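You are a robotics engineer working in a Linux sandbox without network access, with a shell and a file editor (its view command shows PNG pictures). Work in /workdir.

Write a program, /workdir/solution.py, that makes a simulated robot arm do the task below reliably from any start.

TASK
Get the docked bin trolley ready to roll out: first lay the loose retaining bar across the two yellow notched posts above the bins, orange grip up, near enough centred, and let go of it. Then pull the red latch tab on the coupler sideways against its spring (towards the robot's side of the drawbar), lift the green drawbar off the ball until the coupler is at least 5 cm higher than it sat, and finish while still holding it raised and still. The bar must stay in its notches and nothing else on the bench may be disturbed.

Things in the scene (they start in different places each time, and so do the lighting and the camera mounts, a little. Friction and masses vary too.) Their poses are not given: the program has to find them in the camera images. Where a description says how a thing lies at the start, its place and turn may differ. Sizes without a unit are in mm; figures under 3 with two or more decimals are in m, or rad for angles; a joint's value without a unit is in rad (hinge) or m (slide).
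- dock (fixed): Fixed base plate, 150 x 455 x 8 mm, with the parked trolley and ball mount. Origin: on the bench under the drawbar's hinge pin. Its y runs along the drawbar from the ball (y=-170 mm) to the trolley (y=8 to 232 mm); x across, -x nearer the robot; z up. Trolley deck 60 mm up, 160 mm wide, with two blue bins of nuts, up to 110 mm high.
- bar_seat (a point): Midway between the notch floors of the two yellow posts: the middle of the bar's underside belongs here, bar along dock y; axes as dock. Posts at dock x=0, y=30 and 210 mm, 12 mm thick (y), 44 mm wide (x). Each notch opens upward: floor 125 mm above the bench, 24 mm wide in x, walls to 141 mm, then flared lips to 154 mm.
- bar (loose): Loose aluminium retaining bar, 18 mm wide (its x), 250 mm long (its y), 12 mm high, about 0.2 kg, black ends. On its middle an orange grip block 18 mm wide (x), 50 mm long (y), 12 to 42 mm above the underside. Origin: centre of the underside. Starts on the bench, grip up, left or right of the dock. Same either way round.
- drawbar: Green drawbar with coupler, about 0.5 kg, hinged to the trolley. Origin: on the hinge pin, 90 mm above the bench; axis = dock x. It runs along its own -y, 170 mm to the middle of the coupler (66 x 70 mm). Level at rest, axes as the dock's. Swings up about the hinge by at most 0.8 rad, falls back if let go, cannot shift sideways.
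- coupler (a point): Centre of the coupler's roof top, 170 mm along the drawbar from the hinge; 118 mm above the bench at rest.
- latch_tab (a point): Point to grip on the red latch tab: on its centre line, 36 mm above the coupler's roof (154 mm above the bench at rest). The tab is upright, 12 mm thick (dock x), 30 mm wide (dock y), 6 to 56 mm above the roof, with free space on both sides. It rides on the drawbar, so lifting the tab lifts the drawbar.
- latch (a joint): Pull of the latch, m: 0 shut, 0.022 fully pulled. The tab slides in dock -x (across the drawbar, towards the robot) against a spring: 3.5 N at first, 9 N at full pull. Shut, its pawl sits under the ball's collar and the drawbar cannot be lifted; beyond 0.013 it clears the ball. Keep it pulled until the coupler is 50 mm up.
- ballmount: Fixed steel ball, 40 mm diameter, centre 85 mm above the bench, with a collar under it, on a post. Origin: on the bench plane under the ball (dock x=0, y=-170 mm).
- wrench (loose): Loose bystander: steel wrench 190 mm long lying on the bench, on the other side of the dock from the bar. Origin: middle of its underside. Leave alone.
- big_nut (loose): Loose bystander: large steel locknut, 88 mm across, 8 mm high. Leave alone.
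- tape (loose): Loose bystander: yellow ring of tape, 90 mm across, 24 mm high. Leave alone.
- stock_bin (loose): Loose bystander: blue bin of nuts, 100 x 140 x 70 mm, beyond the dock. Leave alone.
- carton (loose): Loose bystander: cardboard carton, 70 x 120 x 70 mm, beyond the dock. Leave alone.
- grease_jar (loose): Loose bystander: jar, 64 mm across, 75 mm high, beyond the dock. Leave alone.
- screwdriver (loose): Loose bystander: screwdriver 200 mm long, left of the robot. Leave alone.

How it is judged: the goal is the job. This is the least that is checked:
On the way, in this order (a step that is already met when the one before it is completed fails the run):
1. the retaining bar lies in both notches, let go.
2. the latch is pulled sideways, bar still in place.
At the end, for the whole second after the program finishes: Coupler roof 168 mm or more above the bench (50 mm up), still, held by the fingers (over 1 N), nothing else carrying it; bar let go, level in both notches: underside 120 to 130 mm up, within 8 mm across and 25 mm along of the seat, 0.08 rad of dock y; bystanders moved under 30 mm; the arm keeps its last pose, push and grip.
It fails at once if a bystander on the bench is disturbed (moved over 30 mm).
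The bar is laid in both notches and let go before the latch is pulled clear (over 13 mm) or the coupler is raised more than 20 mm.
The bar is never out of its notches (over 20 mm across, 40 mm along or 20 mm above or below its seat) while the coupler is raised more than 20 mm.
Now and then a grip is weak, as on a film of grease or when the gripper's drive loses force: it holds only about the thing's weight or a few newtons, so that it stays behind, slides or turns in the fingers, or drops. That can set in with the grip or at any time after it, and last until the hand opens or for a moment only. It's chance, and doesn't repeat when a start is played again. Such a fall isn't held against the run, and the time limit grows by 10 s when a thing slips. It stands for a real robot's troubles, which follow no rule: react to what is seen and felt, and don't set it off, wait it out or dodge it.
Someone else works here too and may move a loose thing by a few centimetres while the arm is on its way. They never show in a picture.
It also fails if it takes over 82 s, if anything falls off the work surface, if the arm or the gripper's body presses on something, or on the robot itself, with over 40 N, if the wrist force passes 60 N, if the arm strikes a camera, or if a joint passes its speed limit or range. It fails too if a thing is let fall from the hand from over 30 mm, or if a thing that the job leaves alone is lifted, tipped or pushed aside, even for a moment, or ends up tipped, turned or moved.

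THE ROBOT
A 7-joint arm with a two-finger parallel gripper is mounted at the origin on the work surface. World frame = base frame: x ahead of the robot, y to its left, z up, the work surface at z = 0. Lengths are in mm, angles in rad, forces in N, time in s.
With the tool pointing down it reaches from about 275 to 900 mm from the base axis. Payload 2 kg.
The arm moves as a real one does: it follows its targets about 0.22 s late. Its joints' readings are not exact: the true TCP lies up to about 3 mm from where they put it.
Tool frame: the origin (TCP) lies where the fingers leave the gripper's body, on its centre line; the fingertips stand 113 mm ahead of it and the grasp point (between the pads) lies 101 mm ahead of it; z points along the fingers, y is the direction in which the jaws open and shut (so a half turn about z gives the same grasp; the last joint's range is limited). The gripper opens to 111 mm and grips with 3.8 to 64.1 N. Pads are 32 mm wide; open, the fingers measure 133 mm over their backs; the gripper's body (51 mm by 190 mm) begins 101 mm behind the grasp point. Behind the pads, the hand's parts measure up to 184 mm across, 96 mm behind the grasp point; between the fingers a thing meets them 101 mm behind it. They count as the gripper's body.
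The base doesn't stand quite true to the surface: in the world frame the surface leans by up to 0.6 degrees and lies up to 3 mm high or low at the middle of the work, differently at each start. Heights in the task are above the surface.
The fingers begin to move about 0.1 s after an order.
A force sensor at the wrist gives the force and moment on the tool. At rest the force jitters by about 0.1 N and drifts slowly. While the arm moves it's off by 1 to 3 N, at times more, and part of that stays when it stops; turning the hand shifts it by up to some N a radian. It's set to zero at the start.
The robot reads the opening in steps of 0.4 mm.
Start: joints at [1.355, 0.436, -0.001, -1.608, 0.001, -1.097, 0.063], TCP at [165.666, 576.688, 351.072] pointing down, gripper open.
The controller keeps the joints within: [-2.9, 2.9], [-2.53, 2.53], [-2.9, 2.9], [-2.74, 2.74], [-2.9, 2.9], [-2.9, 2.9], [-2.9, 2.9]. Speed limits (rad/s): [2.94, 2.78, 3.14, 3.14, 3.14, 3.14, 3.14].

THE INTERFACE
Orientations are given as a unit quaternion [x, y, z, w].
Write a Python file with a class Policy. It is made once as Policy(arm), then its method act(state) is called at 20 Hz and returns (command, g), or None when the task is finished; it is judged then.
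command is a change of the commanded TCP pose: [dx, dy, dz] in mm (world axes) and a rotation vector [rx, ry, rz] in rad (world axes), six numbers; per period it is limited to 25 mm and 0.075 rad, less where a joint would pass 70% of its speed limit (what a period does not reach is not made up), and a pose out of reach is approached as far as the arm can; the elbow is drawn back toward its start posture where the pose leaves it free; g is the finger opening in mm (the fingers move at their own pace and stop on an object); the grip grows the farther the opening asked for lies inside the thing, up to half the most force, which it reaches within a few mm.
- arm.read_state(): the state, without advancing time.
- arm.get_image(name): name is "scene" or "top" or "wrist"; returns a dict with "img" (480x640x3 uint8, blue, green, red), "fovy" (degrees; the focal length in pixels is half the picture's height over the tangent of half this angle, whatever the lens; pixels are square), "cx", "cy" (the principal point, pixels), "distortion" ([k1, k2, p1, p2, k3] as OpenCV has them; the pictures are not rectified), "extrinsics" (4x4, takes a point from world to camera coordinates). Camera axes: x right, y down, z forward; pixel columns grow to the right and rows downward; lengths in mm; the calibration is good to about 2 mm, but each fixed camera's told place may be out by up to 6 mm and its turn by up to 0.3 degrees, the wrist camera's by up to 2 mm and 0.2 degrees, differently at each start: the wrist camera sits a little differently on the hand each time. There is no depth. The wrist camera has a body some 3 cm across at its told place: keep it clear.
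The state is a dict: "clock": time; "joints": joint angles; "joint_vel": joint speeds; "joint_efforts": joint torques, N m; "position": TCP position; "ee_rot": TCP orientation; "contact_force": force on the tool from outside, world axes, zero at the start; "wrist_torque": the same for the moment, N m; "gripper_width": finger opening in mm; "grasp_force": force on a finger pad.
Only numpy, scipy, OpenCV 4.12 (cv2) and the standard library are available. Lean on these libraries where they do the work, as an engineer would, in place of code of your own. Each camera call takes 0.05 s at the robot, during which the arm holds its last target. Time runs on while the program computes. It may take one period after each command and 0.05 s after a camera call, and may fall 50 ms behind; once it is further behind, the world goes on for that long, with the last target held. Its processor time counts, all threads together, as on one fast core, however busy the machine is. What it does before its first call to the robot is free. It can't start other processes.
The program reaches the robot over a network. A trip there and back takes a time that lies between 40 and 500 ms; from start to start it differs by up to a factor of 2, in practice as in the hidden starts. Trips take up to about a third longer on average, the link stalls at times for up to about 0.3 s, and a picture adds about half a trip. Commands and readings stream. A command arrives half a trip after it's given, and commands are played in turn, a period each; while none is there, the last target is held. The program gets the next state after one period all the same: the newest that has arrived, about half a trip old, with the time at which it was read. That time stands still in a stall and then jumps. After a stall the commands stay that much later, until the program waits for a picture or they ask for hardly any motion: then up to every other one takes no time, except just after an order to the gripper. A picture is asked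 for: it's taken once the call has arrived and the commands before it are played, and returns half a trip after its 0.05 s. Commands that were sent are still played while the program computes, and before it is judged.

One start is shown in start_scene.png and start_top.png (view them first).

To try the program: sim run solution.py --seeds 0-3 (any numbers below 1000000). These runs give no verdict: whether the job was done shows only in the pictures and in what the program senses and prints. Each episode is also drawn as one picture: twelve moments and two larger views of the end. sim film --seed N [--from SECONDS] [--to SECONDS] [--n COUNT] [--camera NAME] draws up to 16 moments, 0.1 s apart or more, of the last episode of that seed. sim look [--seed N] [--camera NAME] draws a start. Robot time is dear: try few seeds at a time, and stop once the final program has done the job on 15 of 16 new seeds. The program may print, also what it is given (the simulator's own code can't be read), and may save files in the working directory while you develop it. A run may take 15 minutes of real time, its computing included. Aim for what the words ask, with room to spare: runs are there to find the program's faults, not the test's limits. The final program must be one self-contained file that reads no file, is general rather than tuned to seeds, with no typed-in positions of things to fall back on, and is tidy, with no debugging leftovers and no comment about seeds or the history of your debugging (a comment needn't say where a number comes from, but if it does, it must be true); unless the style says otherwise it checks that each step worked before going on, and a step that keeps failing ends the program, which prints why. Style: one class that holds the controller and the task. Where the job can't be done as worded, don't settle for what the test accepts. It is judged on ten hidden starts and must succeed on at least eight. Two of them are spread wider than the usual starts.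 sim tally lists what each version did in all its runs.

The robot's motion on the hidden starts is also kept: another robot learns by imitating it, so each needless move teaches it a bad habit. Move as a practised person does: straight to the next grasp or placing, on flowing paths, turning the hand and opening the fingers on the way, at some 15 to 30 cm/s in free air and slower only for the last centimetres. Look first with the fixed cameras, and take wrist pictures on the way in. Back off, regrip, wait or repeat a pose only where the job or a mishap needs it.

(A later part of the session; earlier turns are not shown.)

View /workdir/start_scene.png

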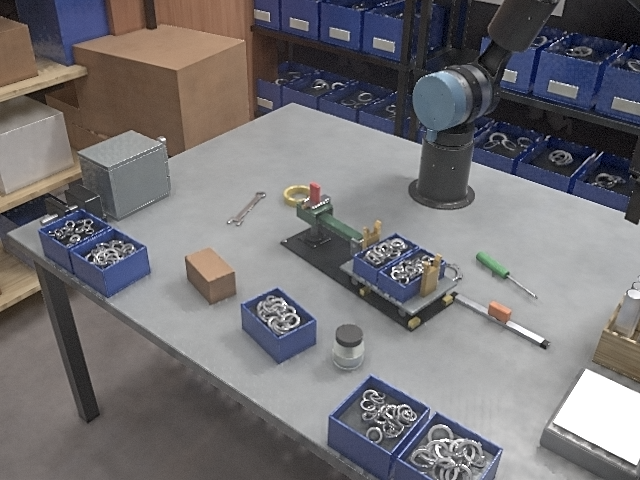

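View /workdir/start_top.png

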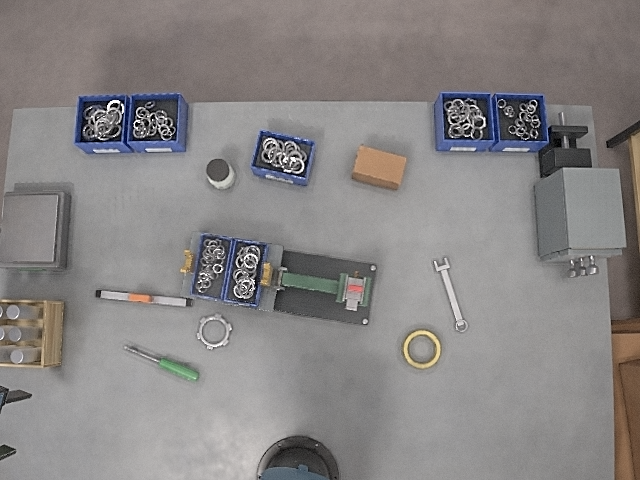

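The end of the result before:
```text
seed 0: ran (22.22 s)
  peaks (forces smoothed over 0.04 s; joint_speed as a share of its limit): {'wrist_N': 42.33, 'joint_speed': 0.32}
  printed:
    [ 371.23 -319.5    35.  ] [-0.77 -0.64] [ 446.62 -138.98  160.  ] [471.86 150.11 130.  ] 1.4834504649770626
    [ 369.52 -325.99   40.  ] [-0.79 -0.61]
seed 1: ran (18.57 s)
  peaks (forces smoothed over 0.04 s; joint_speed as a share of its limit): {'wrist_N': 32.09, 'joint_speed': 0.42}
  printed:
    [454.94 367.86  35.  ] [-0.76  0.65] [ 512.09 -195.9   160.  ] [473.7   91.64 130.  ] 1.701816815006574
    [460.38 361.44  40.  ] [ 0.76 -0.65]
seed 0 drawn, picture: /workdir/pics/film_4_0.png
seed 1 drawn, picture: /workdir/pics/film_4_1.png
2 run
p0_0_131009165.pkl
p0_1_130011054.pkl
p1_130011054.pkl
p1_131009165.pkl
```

```bash
cd /workdir; cat > dev/c.py <<'E'
import pickle,glob,numpy as np,cv2
from scipy.spatial.transform import Rotation as R
np.set_printoptions(precision=2, suppress=True, linewidth=160)
for j,f in enumerate(sorted(glob.glob('data/p1*'))):
    log,pics=pickle.load(open(f,'rb'))
    W=[p[1]['img'] for p in pics if p[0]=='wrist'];W+=[p[1]['img'] for p in pics[-3:-1]]
    cv2.imwrite('pics/w%d.png'%j,np.vstack([np.hstack(W[i:i+3]) for i in (0,3,6)]))
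    for p in pics: print(p[0],p[3],p[2]['clock'],np.linalg.inv(p[1]['extrinsics'])[:3,3])
    if j==0 or 1:
      for i,(st,p,g) in enumerate(log):
        if i%3==0 and 40<i<220:
          gp=st['position']+R.from_quat(st['ee_rot']).apply([0,0,101])
          print(i,round(st['clock'],2),p[:3],gp-p[:3],st['contact_force'],st['wrist_torque'],round(st['gripper_width'],1),round(st['grasp_force'],1))
E
python3 dev/c.py
```

View /workdir/pics/w0.png

View /workdir/pics/w1.png

```text
top 0 0.2333 [ 376.9   -53.35 1240.5 ]
scene 0 0.5417 [1523.9   745.04  978.71]
wrist 88 5.3 [ 438.84 -295.1   305.08]
wrist 98 6.1333 [ 439.75 -294.65  295.05]
wrist 147 8.9833 [ 438.96 -303.08  213.66]
wrist 248 14.4083 [500.17 207.87 425.53]
wrist 258 15.25 [502.04 216.44 425.47]
wrist 285 16.9583 [501.69 216.29 390.42]
top 285 17.3083 [ 376.9   -53.35 1240.5 ]
scene 285 17.6167 [1523.9   745.04  978.71]
wrist 342 20.8333 [477.02 -72.   425.61]
42 2.66 [282.98  65.07 238.43] [-28.86 130.67   4.07] [ 1.13 -0.07 -0.06] [-0.01 -0.02 -0.01] 70.1 0.0
45 2.79 [292.37  24.14 237.53] [-29.82 135.45   4.12] [ 1.54  0.27 -1.36] [-0.01 -0.02 -0.02] 70.1 0.0
48 2.96 [301.76 -16.78 236.64] [-28.69 131.25   3.92] [ 0.54 -0.06  0.83] [-0.02 -0.03 -0.01] 70.1 0.0
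51 3.09 [311.16 -57.71 235.74] [-29.72 135.98   3.98] [1.56 2.1  0.7 ] [ 0.01 -0.04 -0.  ] 70.1 0.0
54 3.26 [320.55 -98.64 234.84] [-29.4  131.41   3.65] [ 2.11 -0.16  0.4 ] [-0.01 -0.03 -0.  ] 70.1 0.0
57 3.39 [ 329.94 -139.56  233.95] [-30.42 136.51   3.74] [ 0.31 -1.    0.59] [-0.03 -0.02 -0.01] 70.1 0.0
60 3.57 [ 339.33 -180.49  233.05] [-28.92 130.2    3.64] [ 1.48 -2.31 -0.21] [-0.02 -0.02 -0.01] 70.1 0.0
63 3.71 [ 348.72 -221.42  232.15] [-29.43 132.65   3.86] [ 1.13 -1.85  0.11] [-0.03 -0.04 -0.02] 70.1 0.0
66 3.86 [ 358.12 -262.34  231.25] [-29.24 131.75   4.18] [ 2.08 -0.52 -0.25] [-0.04 -0.03 -0.01] 70.1 0.0
69 4.01 [ 366.78 -300.1   228.11] [-28.87 128.19   6.72] [ 1.44  0.53 -0.14] [-0.02 -0.04 -0.01] 70.1 0.0
72 4.16 [ 370.9  -318.04  210.86] [-23.73 105.03  23.28] [ 1.96 -3.81 -0.71] [-0.03 -0.05  0.  ] 70.1 0.0
75 4.32 [ 371.23 -319.5   181.9 ] [-14.38  63.24  51.3 ] [ 2.04 -0.97  0.37] [-0.04 -0.06 -0.02] 70.1 0.0
78 4.46 [ 371.23 -319.5   151.9 ] [-7.17 28.58 76.85] [ 3.08 -1.   -0.31] [-0.12 -0.11 -0.02] 70.1 0.0
81 4.62 [ 371.23 -319.5   124.22] [-3.34  6.75 87.51] [ 2.1  -2.3   0.45] [-0.13 -0.05 -0.  ] 70.1 0.0
84 4.77 [ 371.23 -319.5   111.07] [-1.08  0.54 75.53] [ 0.71 -2.75  0.59] [-0.05 -0.05 -0.02] 70.1 0.0
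87 4.88 [ 371.23 -319.5   110.  ] [-0.45 -0.43 54.42] [ 2.42 -2.02  0.76] [-0.04 -0.06 -0.  ] 70.1 0.0
90 5.42 [ 371.23 -319.5   110.  ] [ 0.43 -0.28  2.72] [ 1.78 -0.69 -0.39] [-0.05 -0.04 -0.02] 70.1 0.0
93 5.57 [ 371.23 -319.5   110.  ] [ 0.56 -0.17  1.76] [ 1.63 -1.21  0.22] [-0.06 -0.05 -0.01] 70.1 0.0
96 5.71 [ 371.23 -319.5   110.  ] [0.37 0.1  0.75] [ 2.01 -1.34  0.31] [-0.04 -0.06 -0.02] 70.1 0.0
99 6.2 [ 371.23 -319.5   110.  ] [ 0.11 -0.05  0.5 ] [ 1.88 -0.77  0.1 ] [-0.03 -0.06 -0.02] 70.1 0.0
102 6.36 [ 371.1  -320.02  106.83] [0.16 0.39 3.64] [ 1.89 -0.89 -0.14] [-0.04 -0.05  0.  ] 70.1 0.0
105 6.5 [ 370.44 -322.52   91.35] [ 0.87  3.04 18.96] [ 1.82 -0.72 -0.04] [-0.03 -0.05 -0.02] 70.1 0.0
108 6.66 [ 369.72 -325.23   71.05] [ 1.83  5.79 38.84] [ 2.2  -0.69  0.29] [-0.02 -0.07 -0.  ] 70.1 0.0
111 6.81 [ 369.53 -325.98   54.56] [ 2.63  5.13 51.18] [ 2.18 -1.53  0.58] [-0.01 -0.05 -0.01] 70.1 0.0
114 6.95 [ 369.52 -325.99   39.78] [ 1.69  2.65 52.02] [ 1.57 -0.97  1.03] [-0.04 -0.05  0.01] 70.1 0.0
117 7.1 [ 369.52 -325.99   29.87] [-0.08  1.06 42.25] [ 2.17 -0.63  0.66] [-0.04 -0.03 -0.02] 70.1 0.0
120 7.25 [ 369.52 -325.99   28.  ] [-0.39  0.21 27.62] [ 1.48 -0.6  -0.82] [-0.04 -0.06 -0.01] 70.1 0.0
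123 7.4 [ 369.52 -325.99   28.  ] [-0.07  0.1  14.14] [ 1.73 -0.67  0.74] [-0.04 -0.06 -0.02] 70.1 0.0
126 7.53 [ 369.52 -325.99   28.  ] [0.03 0.35 5.81] [ 2.04 -0.52 -0.38] [-0.02 -0.05 -0.03] 70.1 0.0
129 7.7 [ 369.52 -325.99   28.  ] [0.16 0.16 1.86] [ 1.84 -0.86 -0.19] [-0.02 -0.06 -0.01] 66.8 0.0
132 7.84 [ 369.52 -325.99   28.  ] [0.29 0.04 0.96] [ 2.15 -0.9   0.17] [-0.03 -0.05 -0.03] 31.6 0.0
135 8.01 [ 369.52 -325.99   28.  ] [0.19 0.1  0.63] [1.89 0.29 9.16] [ 0.3  -0.03 -0.01] 17.8 32.0
138 8.14 [ 369.52 -325.99   28.  ] [0.19 0.1  0.62] [ 1.63  0.67 10.52] [ 0.4   0.05 -0.03] 17.8 32.0
141 8.3 [ 369.52 -325.99   28.  ] [0.2  0.1  0.62] [ 1.79  0.74 10.15] [ 0.39  0.04 -0.03] 17.8 32.0
144 8.45 [ 369.52 -325.99   28.  ] [0.2  0.1  0.62] [ 1.7   0.86 10.53] [ 0.41  0.05 -0.02] 17.8 32.0
147 8.6 [ 369.52 -325.99   28.  ] [0.21 0.11 0.61] [ 1.59  0.71 10.46] [ 0.41  0.06 -0.03] 17.8 32.0
150 9.13 [ 369.52 -325.99   27.96] [0.22 0.11 0.64] [ 1.66  0.79 10.1 ] [ 0.41  0.05 -0.02] 17.8 32.0
153 9.28 [ 369.52 -325.99   27.59] [0.22 0.1  1.02] [ 1.68  0.93 10.61] [ 0.44  0.01 -0.02] 17.8 32.0
156 9.42 [ 369.52 -325.99   26.88] [0.22 0.1  1.73] [ 1.58  0.69 10.57] [ 0.43  0.05 -0.04] 17.8 32.0
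159 9.57 [ 369.52 -325.99   26.23] [0.22 0.11 2.36] [ 1.47  1.09 12.96] [ 0.5   0.07 -0.03] 17.8 32.0
162 9.72 [ 369.52 -325.99   26.01] [0.22 0.11 2.57] [ 0.91  2.28 19.08] [ 0.75  0.17 -0.03] 17.8 32.0
165 9.87 [ 369.52 -325.99   26.  ] [0.23 0.1  2.56] [ 0.33  3.76 28.16] [ 1.12  0.32 -0.04] 17.8 32.0
168 10.03 [ 369.52 -325.99   26.  ] [0.23 0.1  2.54] [-0.3   5.49 36.79] [ 1.47  0.46 -0.03] 17.8 32.0
171 10.17 [ 369.52 -325.99   26.  ] [0.23 0.1  2.53] [-0.88  6.11 40.5 ] [ 1.64  0.53 -0.03] 17.8 32.0
174 10.32 [ 369.52 -325.99   26.  ] [0.23 0.11 2.52] [-0.87  6.4  41.58] [ 1.7   0.57 -0.02] 17.8 32.0
177 10.47 [ 369.52 -325.99   26.  ] [0.24 0.11 2.52] [-0.76  6.1  41.74] [ 1.7   0.56 -0.04] 17.8 32.0
180 10.63 [ 369.52 -325.99   27.44] [0.24 0.1  1.09] [-0.77  6.27 41.85] [ 1.7   0.57 -0.03] 17.8 32.0
183 10.77 [ 369.52 -325.99   42.44] [  0.24   0.1  -13.92] [-0.83  6.47 41.88] [ 1.73  0.58 -0.04] 17.8 32.0
186 10.93 [ 369.52 -325.99   71.  ] [  0.25   0.11 -42.48] [-0.76  6.16 40.18] [ 1.66  0.56 -0.04] 17.8 32.0
189 11.08 [ 369.52 -325.99  101.  ] [  0.24   0.11 -72.11] [ 1.82 -1.14 -3.  ] [-0.02 -0.05 -0.01] 17.8 32.0
192 11.21 [ 369.52 -325.99  131.  ] [ -1.51   1.77 -95.21] [ 1.    0.5  -4.39] [ 0.01 -0.02 -0.02] 17.8 32.0
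195 11.38 [ 369.52 -325.99  161.  ] [ -0.44   0.5  -98.48] [ 1.92 -2.11 -2.58] [-0.07 -0.06 -0.01] 17.8 32.0
198 11.5 [ 369.52 -325.99  191.  ] [   0.35    0.17 -104.28] [ 1.9  -1.43 -4.95] [-0.04 -0.07 -0.02] 17.8 32.0
201 11.68 [ 369.78 -324.81  220.03] [  0.32  -1.   -98.83] [ 1.68 -2.13 -1.28] [-0.05 -0.04 -0.02] 17.8 32.0
204 11.8 [ 373.09 -309.4   237.42] [ -2.98 -16.39 -91.35] [ 1.38 -1.11 -1.76] [-0.04 -0.06  0.  ] 17.8 32.0
207 11.97 [ 380.29 -275.89  240.  ] [-10.22 -49.88 -60.66] [ 2.22 -1.5  -2.93] [-0.05 -0.05 -0.02] 17.8 32.0
210 12.13 [ 388.17 -239.22  240.  ] [-18.03 -85.27 -28.85] [ 2.26 -1.84 -2.45] [-0.11 -0.06 -0.02] 17.8 32.0
213 12.28 [ 396.05 -202.56  240.  ] [ -23.75 -110.27   -9.15] [ 1.53 -1.67 -1.81] [-0.21 -0.02 -0.01] 17.8 32.0
216 12.43 [ 403.93 -165.9   240.  ] [ -24.24 -117.6    -2.08] [ 0.7  -0.51 -1.14] [-0.05 -0.04 -0.01] 17.8 32.0
219 12.58 [ 411.82 -129.23  240.  ] [ -25.   -118.61   -0.24] [ 1.25  0.07 -2.48] [-0.05 -0.02 -0.02] 17.8 32.0
top 0 0.175 [ 369.61  -35.18 1260.43]
scene 0 0.4583 [1534.21  729.57  924.9 ]
wrist 48 3.1583 [419.18 431.2  303.87]
wrist 58 3.95 [418.45 431.08 295.1 ]
wrist 107 6.675 [423.63 424.6  214.27]
wrist 191 11.15 [487.63 170.72 425.28]
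wrist 201 11.925 [488.89 163.36 425.43]
wrist 228 13.5667 [488.99 163.39 390.04]
top 228 13.8167 [ 369.61  -35.18 1260.43]
scene 228 14.0583 [1534.21  729.57  924.9 ]
wrist 285 17.2 [ 527.85 -123.65  425.22]
42 2.56 [454.94 367.86 116.86] [-1.65  2.92 82.06] [ 1.25  3.3  -0.91] [-0.   -0.02 -0.01] 70.1 0.0
45 2.7 [454.94 367.86 110.13] [ 0.15  1.55 62.05] [1.13 1.17 1.12] [ 0.   -0.   -0.04] 70.1 0.0
48 2.83 [454.94 367.86 110.  ] [ 0.67  0.88 36.65] [1.37 2.21 0.19] [-0.   -0.02 -0.03] 70.1 0.0
51 3.32 [454.94 367.86 110.  ] [0.56 0.8  2.34] [ 0.82  2.56 -0.04] [ 0.02  0.01 -0.05] 70.1 0.0
54 3.46 [454.94 367.86 110.  ] [0.43 0.71 1.55] [0.83 2.24 0.32] [ 0.04  0.01 -0.04] 70.1 0.0
57 3.62 [454.94 367.86 110.  ] [0.13 0.27 0.68] [ 1.19  2.55 -0.33] [ 0.   -0.   -0.03] 70.1 0.0
60 4.05 [454.97 367.83 109.81] [-0.08  0.36  0.42] [ 0.76  2.67 -0.08] [ 0.   -0.   -0.05] 70.1 0.0
63 4.19 [455.87 366.77 103.19] [-0.9   1.5   7.08] [ 0.75  2.47 -0.03] [ 0.01 -0.   -0.04] 70.1 0.0
66 4.35 [458.34 363.84  84.53] [-3.25  4.36 25.76] [0.74 2.7  0.23] [ 0.02 -0.01 -0.04] 70.1 0.0
69 4.5 [460.11 361.76  65.39] [-4.12  6.69 43.08] [0.94 2.89 1.13] [-0.    0.   -0.04] 70.1 0.0
72 4.65 [460.38 361.44  49.75] [-2.98  6.37 48.27] [1.92 1.73 0.96] [ 0.02  0.01 -0.05] 70.1 0.0
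75 4.8 [460.38 361.44  35.68] [-1.91  2.97 43.64] [0.88 2.33 0.54] [-0.02 -0.01 -0.03] 70.1 0.0
78 4.95 [460.38 361.44  28.63] [-0.68  0.69 33.02] [ 0.22  1.5  -0.31] [-0.   -0.   -0.04] 70.1 0.0
81 5.08 [460.38 361.44  28.  ] [ 0.13  0.15 21.24] [ 0.36  2.8  -0.11] [ 0.01 -0.   -0.03] 70.1 0.0
84 5.25 [460.38 361.44  28.  ] [ 0.23 -0.29  7.3 ] [ 0.78  2.84 -1.51] [ 0.02 -0.01 -0.03] 70.1 0.0
87 5.38 [460.38 361.44  28.  ] [-0.02  0.03  2.42] [ 0.66  2.16 -0.41] [ 0.02  0.   -0.04] 70.1 0.0
90 5.55 [460.38 361.44  28.  ] [0.19 0.48 1.37] [0.98 2.39 0.21] [ 0.01  0.01 -0.04] 41.0 0.0
93 5.69 [460.38 361.44  28.  ] [0.16 0.43 1.17] [0.31 2.62 7.15] [ 0.09  0.25 -0.02] 17.8 32.0
96 5.84 [460.38 361.44  28.  ] [0.16 0.43 1.17] [0.59 2.39 6.97] [0.07 0.23 0.  ] 17.8 32.0
99 5.98 [460.38 361.44  28.  ] [0.16 0.43 1.17] [-0.04  2.37  7.59] [ 0.03  0.3  -0.  ] 17.8 32.0
102 6.14 [460.38 361.44  28.  ] [0.16 0.42 1.17] [-0.33  2.27  7.97] [-0.    0.39 -0.  ] 17.8 32.0
105 6.3 [460.38 361.44  28.  ] [0.16 0.43 1.17] [-0.32  2.07  8.31] [-0.05  0.42  0.01] 17.8 32.0
108 6.72 [460.38 361.44  28.  ] [0.16 0.43 1.18] [-0.61  1.97  8.69] [-0.11  0.47  0.  ] 17.8 32.0
111 6.88 [460.38 361.44  27.89] [0.16 0.43 1.28] [-0.67  2.15  8.69] [-0.08  0.47 -0.  ] 17.8 32.0
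114 7.03 [460.38 361.44  27.37] [0.16 0.42 1.81] [-0.87  2.16  8.72] [-0.08  0.47  0.01] 17.8 32.0
117 7.17 [460.38 361.44  26.63] [0.16 0.42 2.55] [-0.76  2.11  9.73] [-0.1   0.54  0.  ] 17.8 32.0
120 7.33 [460.38 361.44  26.11] [0.17 0.43 3.05] [-1.68  1.78 14.34] [-0.17  0.78  0.  ] 17.8 32.0
123 7.47 [460.38 361.44  26.  ] [0.19 0.44 3.14] [-3.32  1.53 21.72] [-0.29  1.2  -0.01] 17.8 32.0
126 7.62 [460.38 361.44  26.  ] [0.19 0.45 3.12] [-4.97  1.26 27.48] [-0.41  1.56 -0.01] 17.8 32.0
129 7.76 [460.38 361.44  26.  ] [0.19 0.46 3.11] [-5.49  0.62 30.22] [-0.46  1.7  -0.  ] 17.8 32.0
132 7.92 [460.38 361.44  26.  ] [0.2  0.46 3.11] [-5.8   0.68 31.17] [-0.49  1.76 -0.01] 17.8 32.0
135 8.07 [460.38 361.44  26.  ] [0.19 0.45 3.11] [-5.72  0.67 31.46] [-0.49  1.77  0.  ] 17.8 32.0
138 8.22 [460.38 361.44  26.  ] [0.2  0.46 3.11] [-6.    0.47 31.74] [-0.49  1.77 -0.01] 17.8 32.0
141 8.37 [460.38 361.44  30.28] [ 0.2   0.45 -1.17] [-5.97  0.65 31.69] [-0.49  1.78  0.01] 17.8 32.0
144 8.53 [460.38 361.44  51.26] [  0.19   0.45 -22.15] [-5.7   0.76 30.95] [-0.5   1.75 -0.  ] 17.8 32.0
147 8.67 [460.38 361.44  81.  ] [  0.18   0.44 -51.84] [-1.94  2.01 15.11] [-0.18  0.78 -0.01] 17.8 32.0
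150 8.82 [460.38 361.44 111.  ] [ -1.86  -1.1  -75.85] [ 0.98  1.26 -3.49] [-0.02  0.04 -0.03] 17.8 32.0
153 8.96 [460.38 361.44 141.  ] [ -0.78  -0.44 -85.1 ] [ 0.3   2.47 -2.37] [ 0.01 -0.02 -0.03] 17.8 32.0
156 9.12 [460.38 361.44 171.  ] [  0.53   0.74 -82.08] [ 0.56  2.97 -1.28] [ 0.01 -0.01 -0.03] 17.8 32.0
159 9.28 [460.38 361.44 201.  ] [  0.42   0.88 -82.58] [ 0.93  2.97 -1.52] [ 0.   -0.   -0.04] 17.8 32.0
162 9.43 [460.57 357.51 227.86] [  0.02   4.95 -79.64] [ 0.65  3.19 -1.99] [-0.   -0.01 -0.04] 17.8 32.0
165 9.57 [461.72 334.31 239.27] [ -1.25  28.19 -62.77] [ 1.04  3.23 -1.05] [ 0.01  0.01 -0.03] 17.8 32.0
168 9.72 [463.52 297.77 240.  ] [ -3.33  64.25 -32.77] [ 1.45  2.11 -2.01] [ 0.07  0.01 -0.03] 17.8 32.0
171 9.88 [465.37 260.31 240.  ] [ -4.46  91.67 -11.19] [ 1.12  3.05 -0.2 ] [ 0.12  0.06 -0.03] 17.8 32.0
174 10.03 [467.22 222.86 240.  ] [ -4.1  101.27  -2.51] [ 1.79  2.57 -1.62] [ 0.08 -0.04 -0.03] 17.8 32.0
177 10.17 [469.07 185.4  240.  ] [ -4.71 104.24  -0.88] [ 0.43  2.79 -0.08] [ 0.01  0.01 -0.02] 17.8 32.0
180 10.32 [470.92 147.95 240.  ] [ -4.23 103.31  -0.06] [ 2.71  0.09 -1.32] [-0.   -0.   -0.01] 17.8 32.0
183 10.47 [472.68 112.27 240.  ] [ -4.02 102.18   0.26] [ 2.11  0.58 -2.24] [ 0.02 -0.01 -0.01] 17.8 32.0
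186 10.62 [473.61  93.47 240.  ] [-3.03 83.87  0.35] [ 2.94  0.7  -3.8 ] [-0.    0.   -0.02] 17.8 32.0
189 10.77 [473.7   91.64 240.  ] [-1.35 50.79  0.37] [-0.44  1.83 -2.58] [-0.04 -0.   -0.02] 17.8 32.0
192 11.19 [473.7   91.64 240.  ] [0.2  2.24 0.29] [ 0.44  0.74 -1.57] [-0.04  0.01 -0.02] 17.8 32.0
195 11.35 [473.7   91.64 240.  ] [0.03 1.93 0.28] [ 0.8   0.98 -2.08] [ 0.    0.   -0.02] 17.8 32.0
198 11.5 [473.7   91.64 240.  ] [0.02 1.35 0.21] [ 0.66  0.71 -1.96] [-0.    0.01 -0.01] 17.8 32.0
201 11.64 [473.7   91.64 240.  ] [0.05 0.96 0.23] [ 0.78  0.62 -1.93] [ 0.01 -0.01 -0.01] 17.8 32.0
204 12.07 [473.7   91.64 239.28] [0.17 0.34 1.07] [ 0.76  0.4  -2.  ] [-0.01  0.01  0.  ] 17.8 32.0
207 12.22 [473.7   91.64 231.78] [0.14 0.4  8.5 ] [ 0.69  0.63 -1.64] [ 0.01  0.   -0.01] 17.8 32.0
210 12.38 [473.7   91.64 217.63] [ 0.18  0.58 22.33] [ 0.63  0.5  -1.86] [-0.   -0.   -0.01] 17.8 32.0
213 12.52 [473.7   91.64 207.14] [ 0.49  0.59 30.48] [ 0.18  1.01 -0.27] [ 0.    0.01 -0.01] 17.8 32.0
216 12.67 [473.7   91.64 205.  ] [ 0.63  0.27 23.46] [ 1.04  0.56 -0.51] [ 0.   -0.   -0.01] 17.8 32.0
219 12.82 [473.7   91.64 205.  ] [-0.03  0.03 10.62] [ 1.04  0.82 -2.01] [ 0.01 -0.01 -0.02] 17.8 32.0
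```

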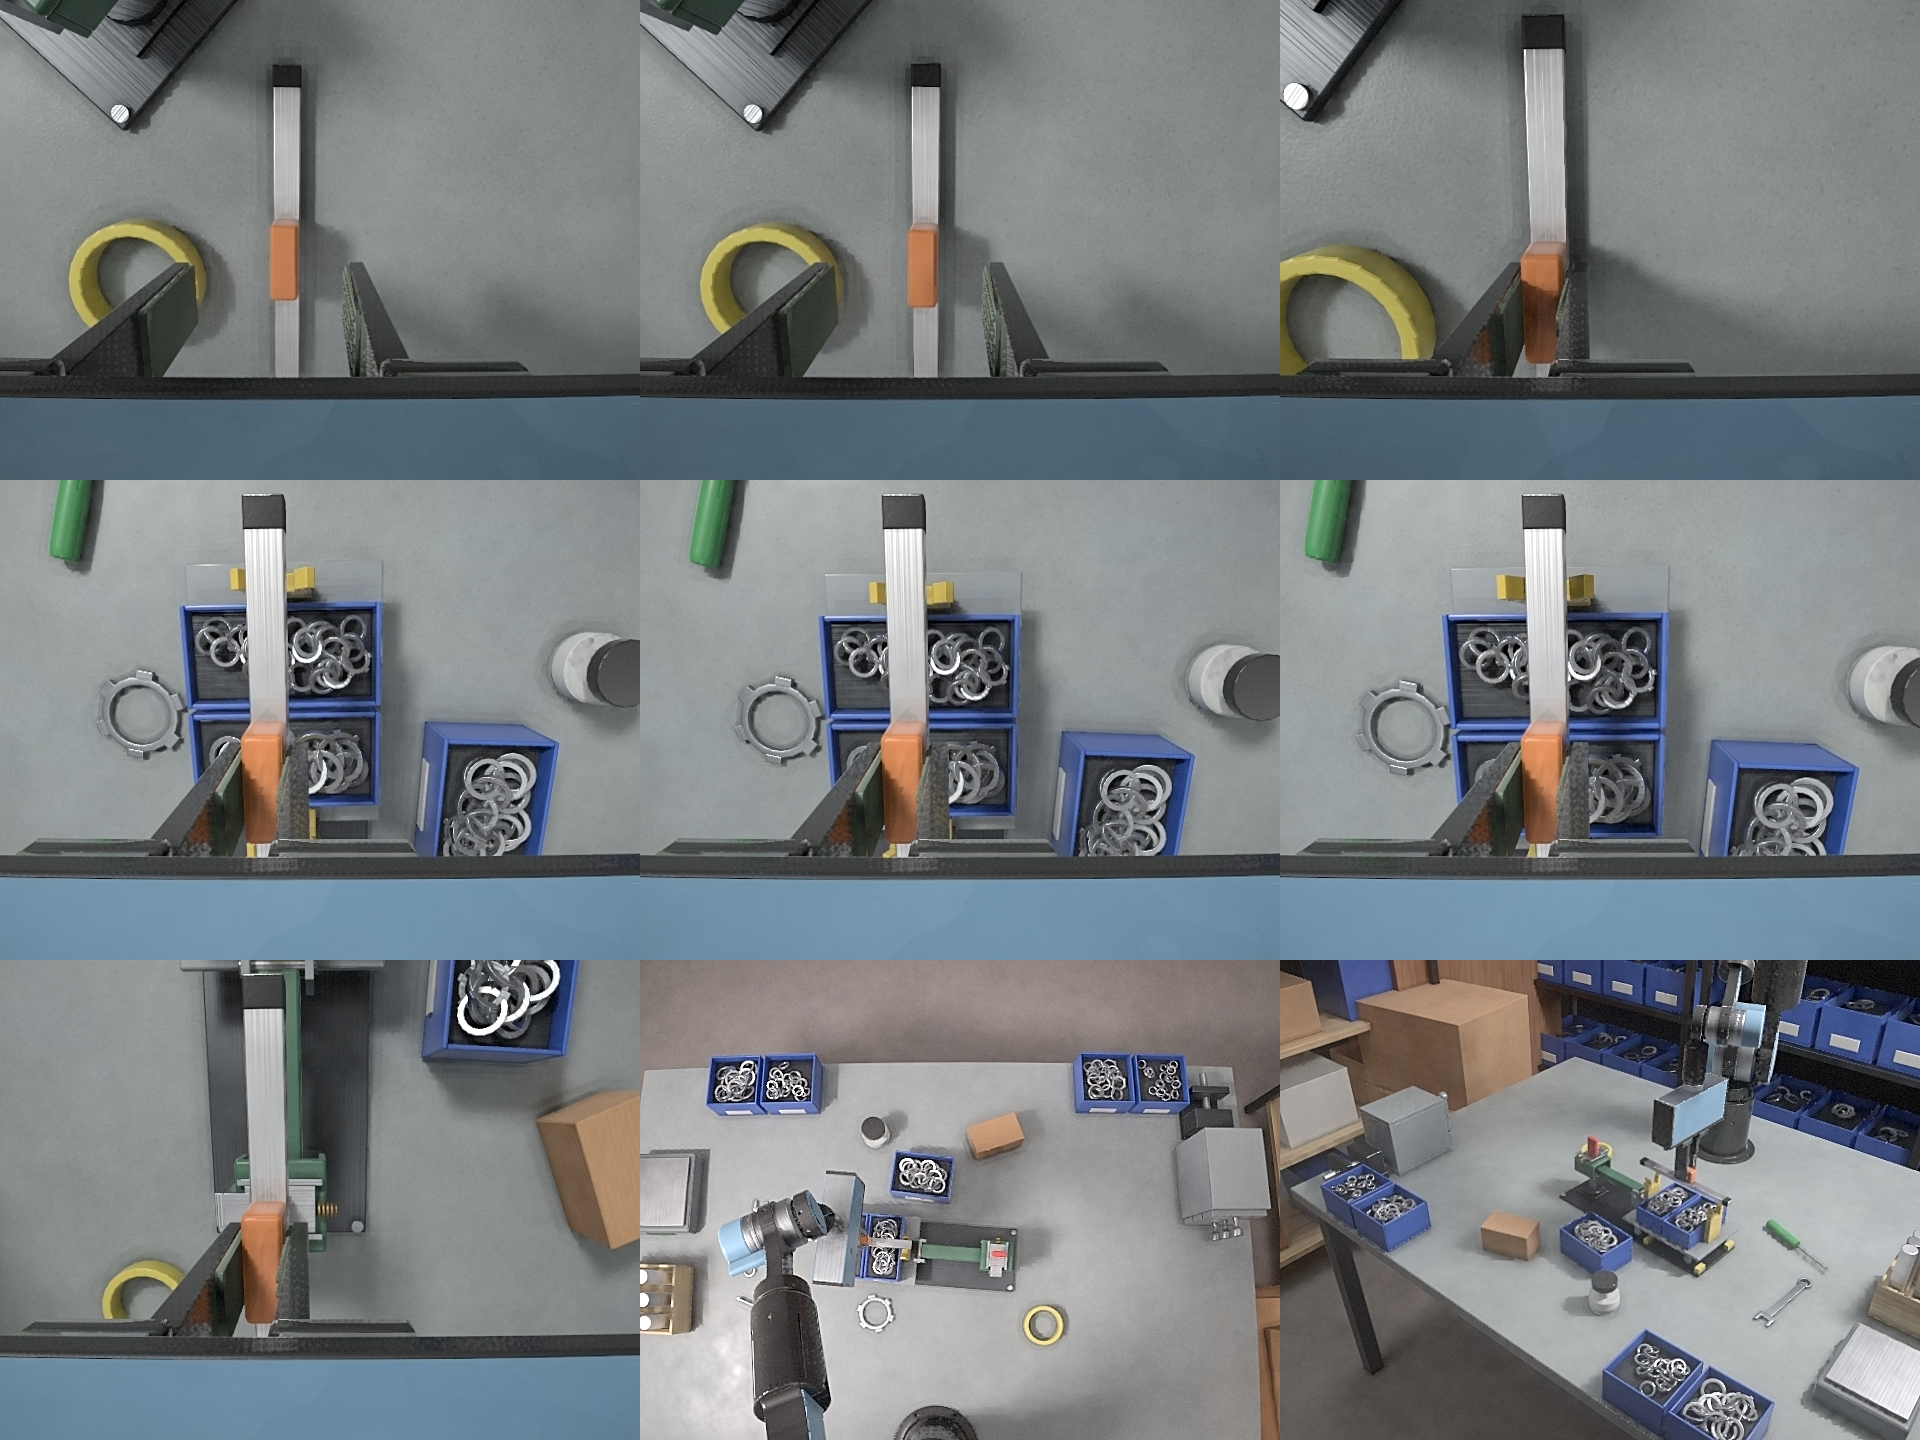

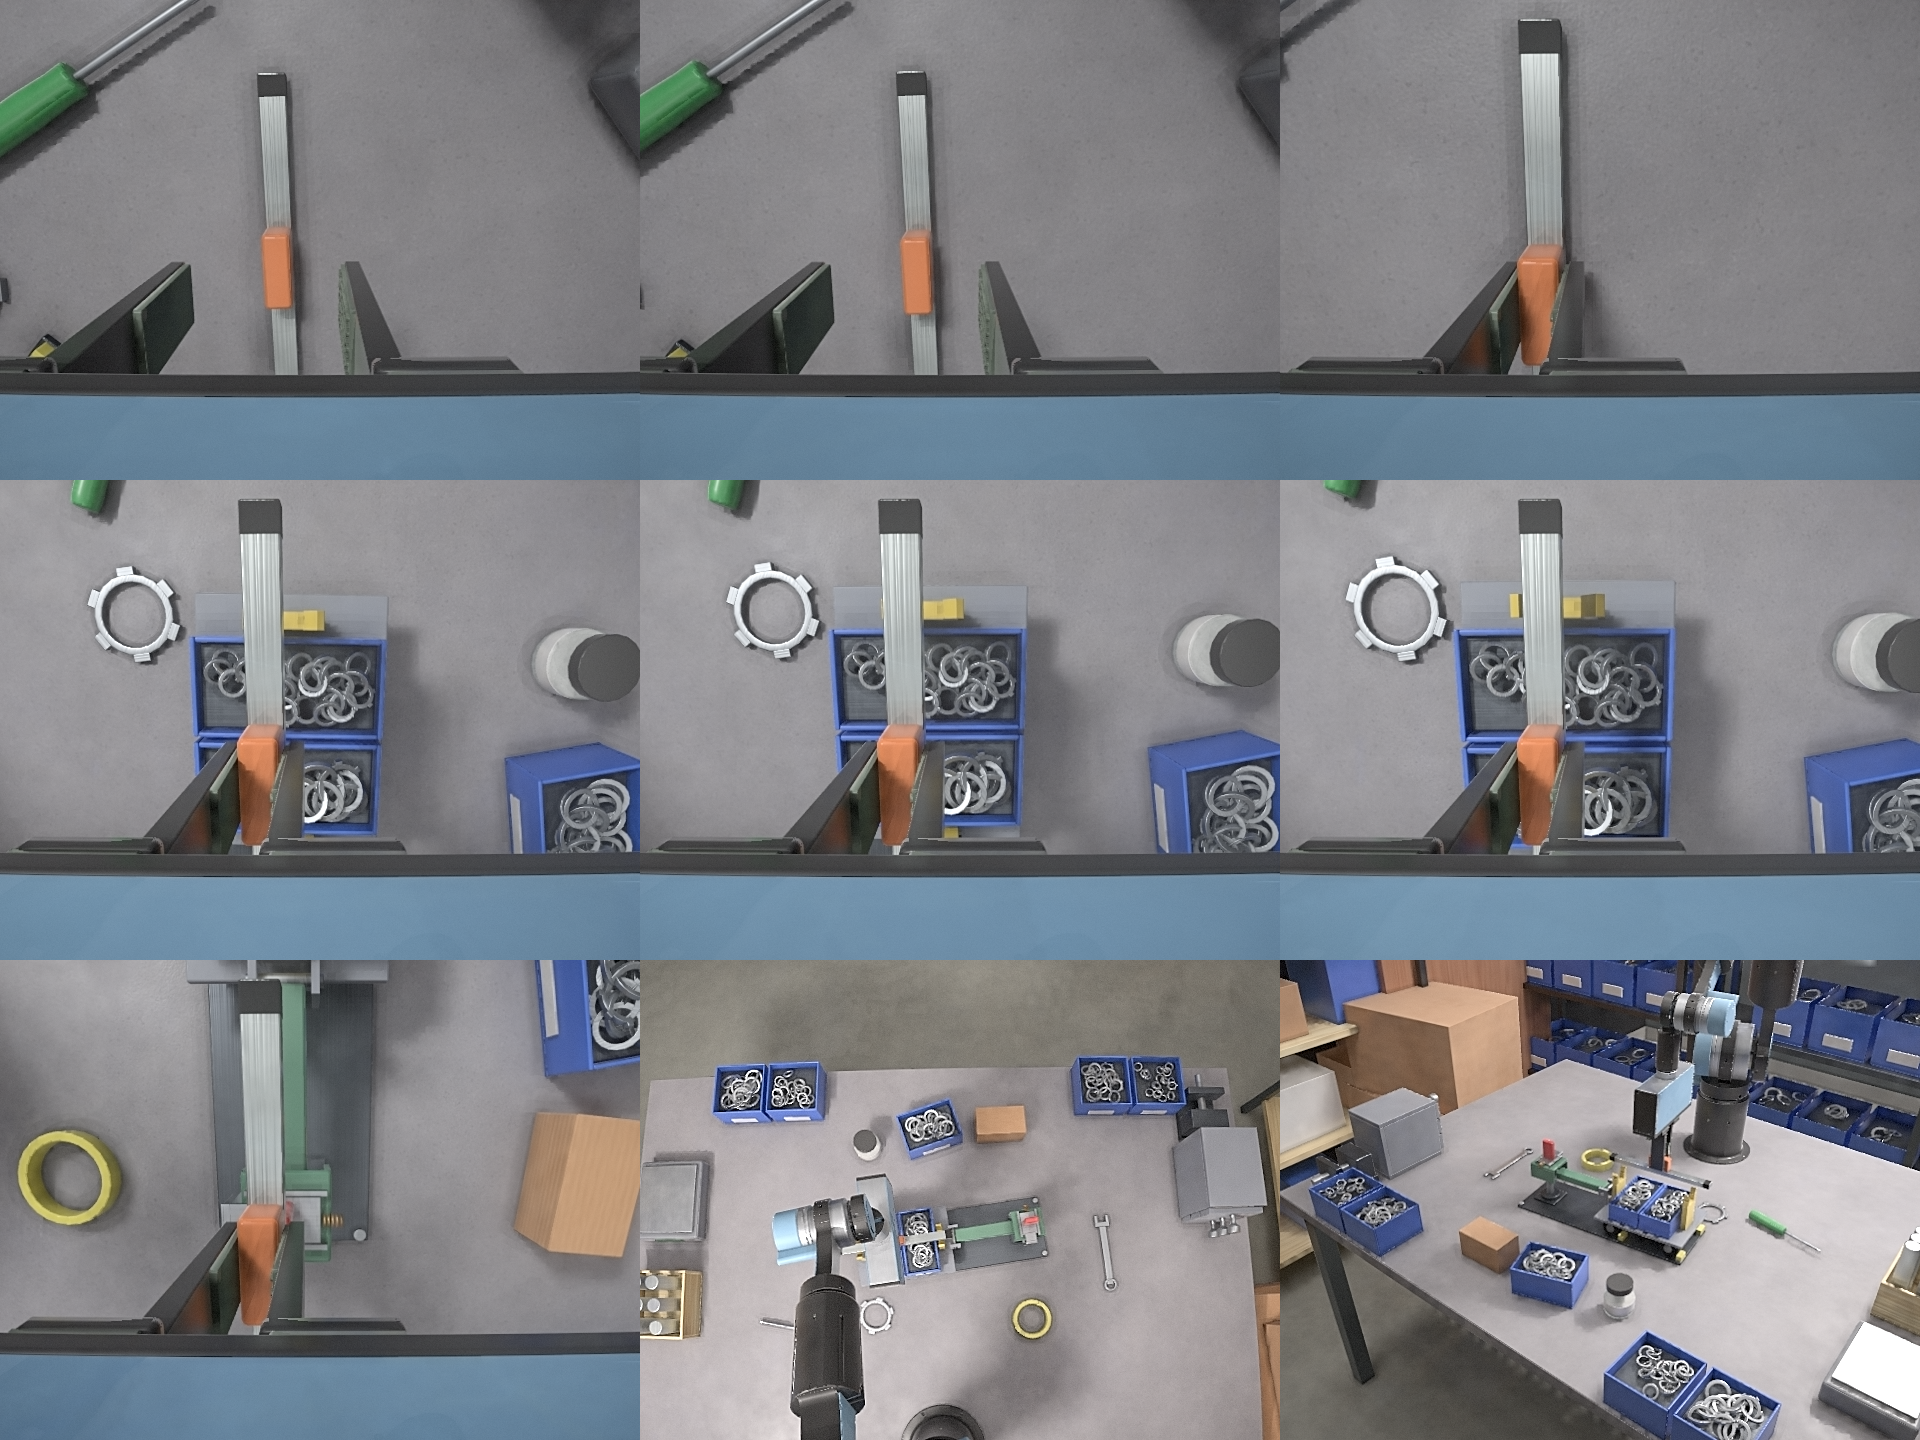

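```bash
cd /workdir; cat > dev/d.py <<'E'
import pickle,glob,numpy as np,cv2
out=[]
for j,f in enumerate(sorted(glob.glob('data/p1*'))):
    log,pics=pickle.load(open(f,'rb'))
    W=[p[1]['img'] for p in pics if p[0]=='wrist']
    z=lambda a,k:cv2.resize(a,None,fx=k,fy=k,interpolation=cv2.INTER_CUBIC)
    a=z(W[5][0:380,150:430],3)
    b=z(W[1][0:380,230:340],3)
    out+=[a,b]
cv2.imwrite('pics/z.png',np.hstack(out))
im=W[5]
print(im[200,170:195].T);print(im[126,225:250].T);print(W[1][270,252:300].T);print(W[1][64:104,272].T)
E
python3 dev/d.py
```

View /workdir/pics/z.png

```text
[[163 160 161 165 172 185 189 193 207 206 190 141  90  82  73  74  66  66
   57  56  58  58  62  91 101]
 [159 157 156 156 156 157 145 134 138 134 123  83  44  45  43  48  43  45
   40  43  48  51  56  86  96]
 [161 158 157 156 153 149 130 113 112 107  97  62  27  32  33  39  35  39
   35  38  45  47  53  82  92]]
[[164 159 156 142 128 145 139 128 118 116 115 120 138 112  57  58  63 107
  219 222 211 191 183 206 182]
 [157 154 156 151 153 189 202 203 200 200 198 197 206 170 102  90  85 121
  227 226 213 192 184 207 183]
 [153 150 154 152 158 199 216 221 220 220 218 216 223 184 113  98  89 122
  225 222 208 186 178 201 177]]
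[[127 125 129 131 129 128 125 121 109 100 102  87  92  93  97  92  92  92
   92  92  92  90  91  90  93  91  92  91  91  90  90  92  91  90  89  73
   68  86  45  62  68  60  52  56  60  62  60  53]
 [124 123 126 129 126 126 125 122 115 114 124 117 127 131 135 130 131 131
  131 131 131 130 131 130 133 131 132 131 132 131 131 133 132 131 128 109
  101 112  64  75  76  64  54  57  60  62  60  53]
 [127 126 129 132 130 130 130 132 134 146 171 177 196 205 211 206 207 207
  208 208 208 207 208 207 211 208 210 209 210 209 209 211 209 207 202 180
  165 167 108 108  99  79  64  64  65  66  65  57]]
[[136 126 120 123 118 117 112 239 211  56  60  63  66  69  68  72  69  69
   67  65  67  68  68  69  68  69  68  70  63  61  56 100 181 178 175 177
  177 181 181 182]
 [133 124 118 121 117 116 112 239 211  56  60  63  65  69  68  72  69  68
   67  64  67  68  68  69  68  69  67  70  63  61  56 100 182 179 176 178
  178 182 182 183]
 [134 125 119 122 117 115 110 237 210  55  59  63  65  69  68  72  69  68
   67  64  67  68  68  69  68  69  67  70  62  60  54  97 177 174 171 172
  173 176 176 177]]
```

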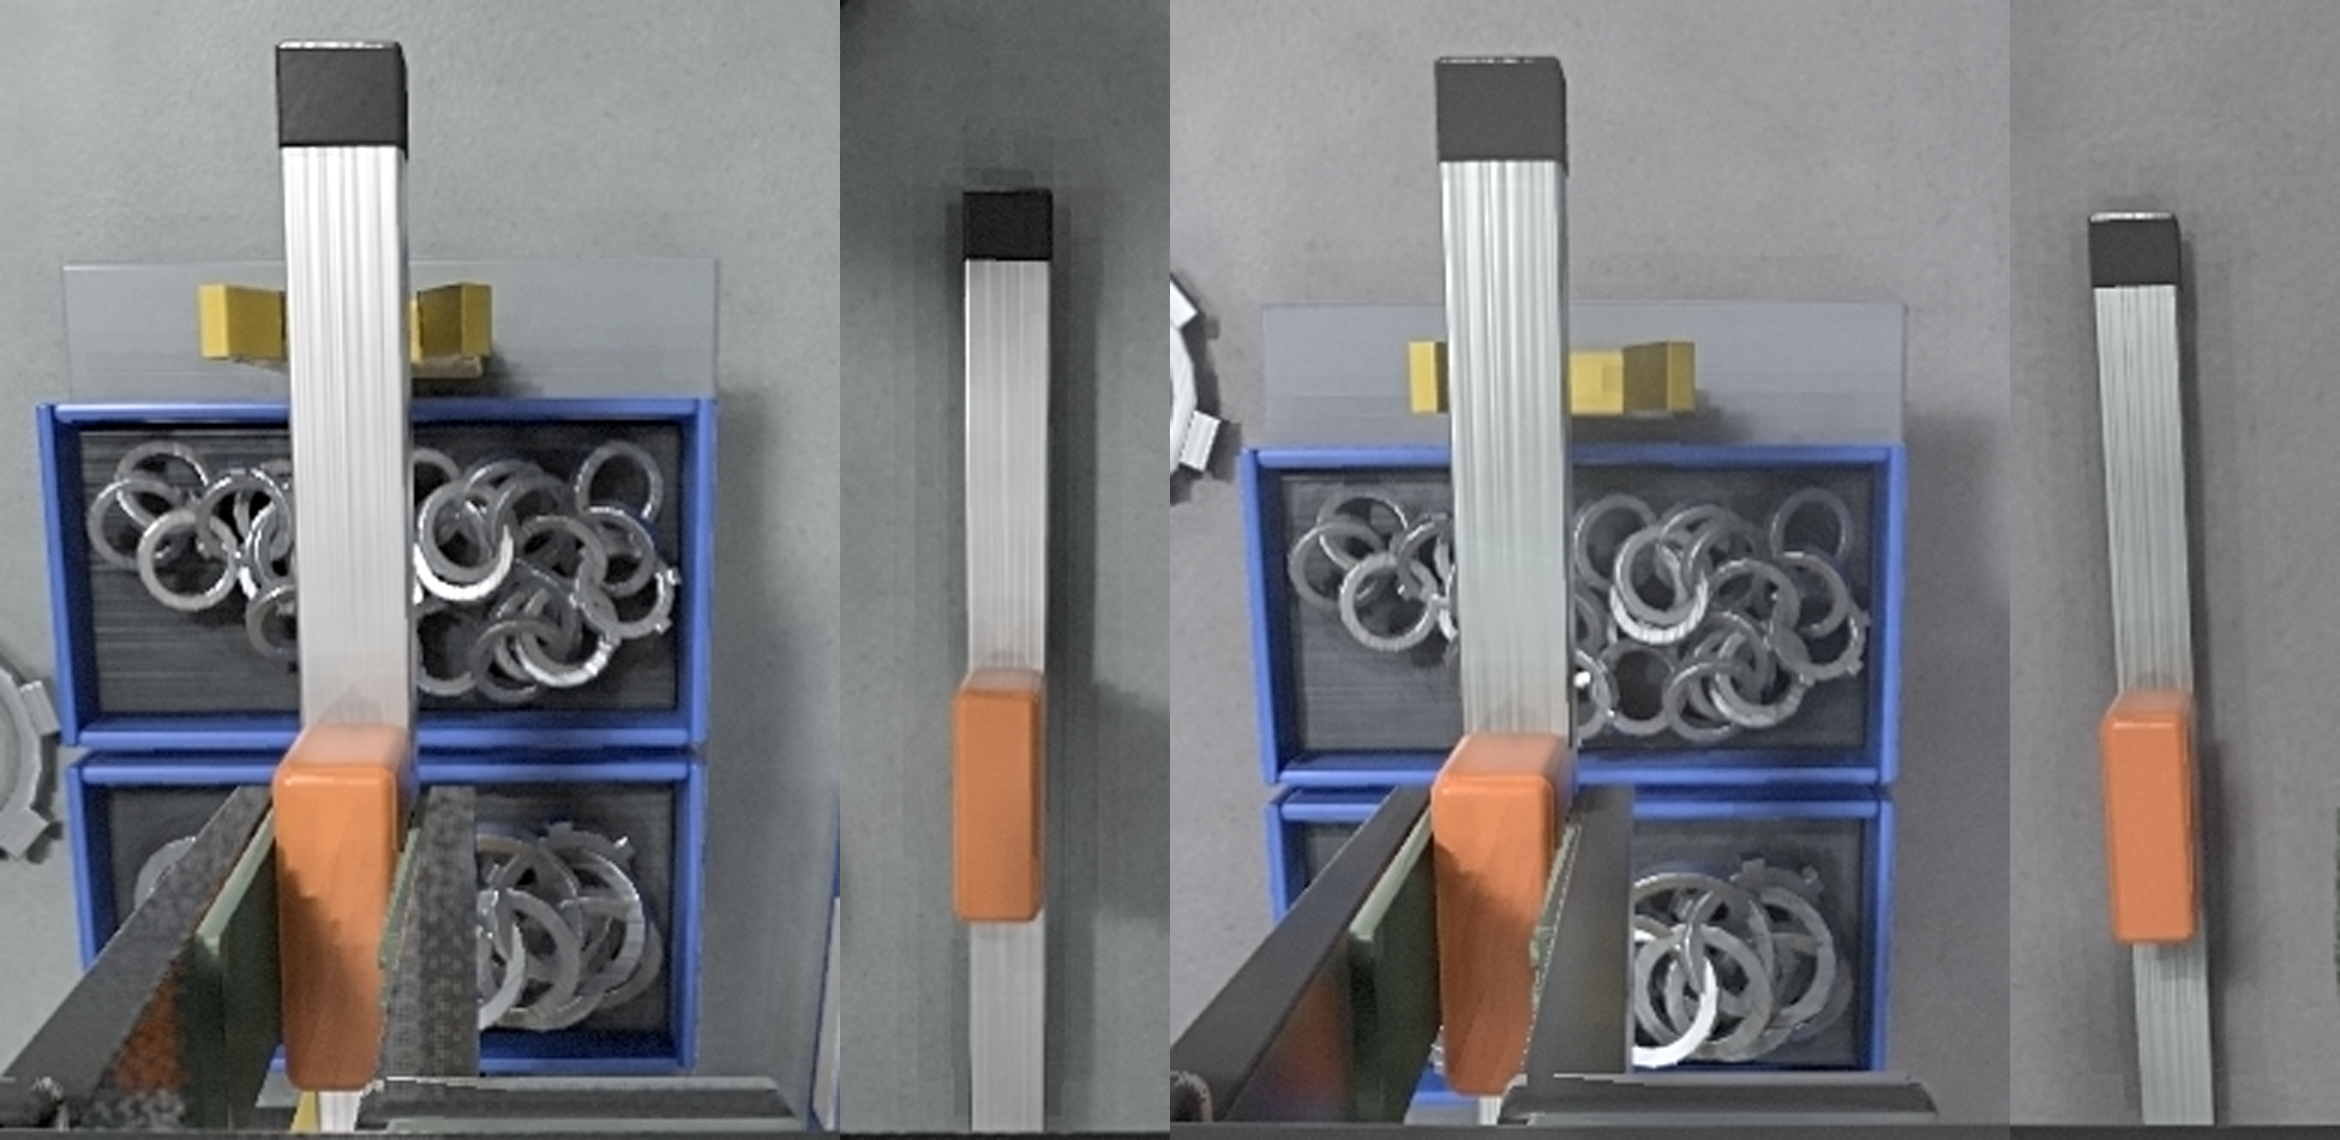

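```bash
cd /workdir; cat > dev/e.py <<'E'
import pickle,glob,numpy as np,cv2
exec(open('dev/probe1.py').read().split('class Policy')[0])
# rectified (metric) views at given heights in the coarse dock frame
def ortho(v,o,yaw,z,xr,yr,k=4):
    f=240/np.tan(np.radians(v['fovy'])/2);K=np.array([[f,0,v['cx']],[0,f,v['cy']],[0,0,1]])
    X,Y=np.meshgrid(np.arange(*xr,1/k),np.arange(yr[1],yr[0],-1/k))
    P=R.from_euler('z',yaw).apply(np.c_[X.ravel(),Y.ravel(),X.ravel()*0+z])+o
    E=v['extrinsics'];uv=cv2.projectPoints(P@E[:3,:3].T+E[:3,3],np.zeros(3),np.zeros(3),K,v['distortion'])[0].reshape(*X.shape,2).astype('f4')
    im=cv2.remap(v['img'],uv[...,0],uv[...,1],cv2.INTER_CUBIC)
    for x in range(xr[0],xr[1],10): cv2.line(im,((x-xr[0])*k,0),((x-xr[0])*k,14),(0,0,255)); cv2.putText(im,str(x),((x-xr[0])*k,25),0,.35,(0,255,255))
    for y in range(yr[0],yr[1],10): cv2.line(im,(0,(yr[1]-y)*k),(14,(yr[1]-y)*k),(0,0,255)); cv2.putText(im,str(y),(14,(yr[1]-y)*k),0,.35,(0,255,255))
    return im
log,pics=pickle.load(open('data/p1_130011054.pkl','rb'))
W=[p[1] for p in pics if p[0]=='wrist']
yaw=1.4835-np.pi/2;o=np.array([471.86,150.11,0])-R.from_euler('z',yaw).apply([0,120,0])
cv2.imwrite('pics/z.png',np.hstack([ortho(W[5],o,yaw,110,(-90,90),(20,240)),ortho(W[5],o,yaw,152,(-50,50),(20,240)),ortho(W[6],o,yaw,118,(-60,60),(-220,0)),ortho(pics[0][1],o,yaw,118,(-60,60),(-220,0))]))
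E
python3 dev/e.py; (for s in $(seq 100 219); do sim look --seed $s --camera top; done >/dev/null 2>&1 &) 
```

View /workdir/pics/z.png

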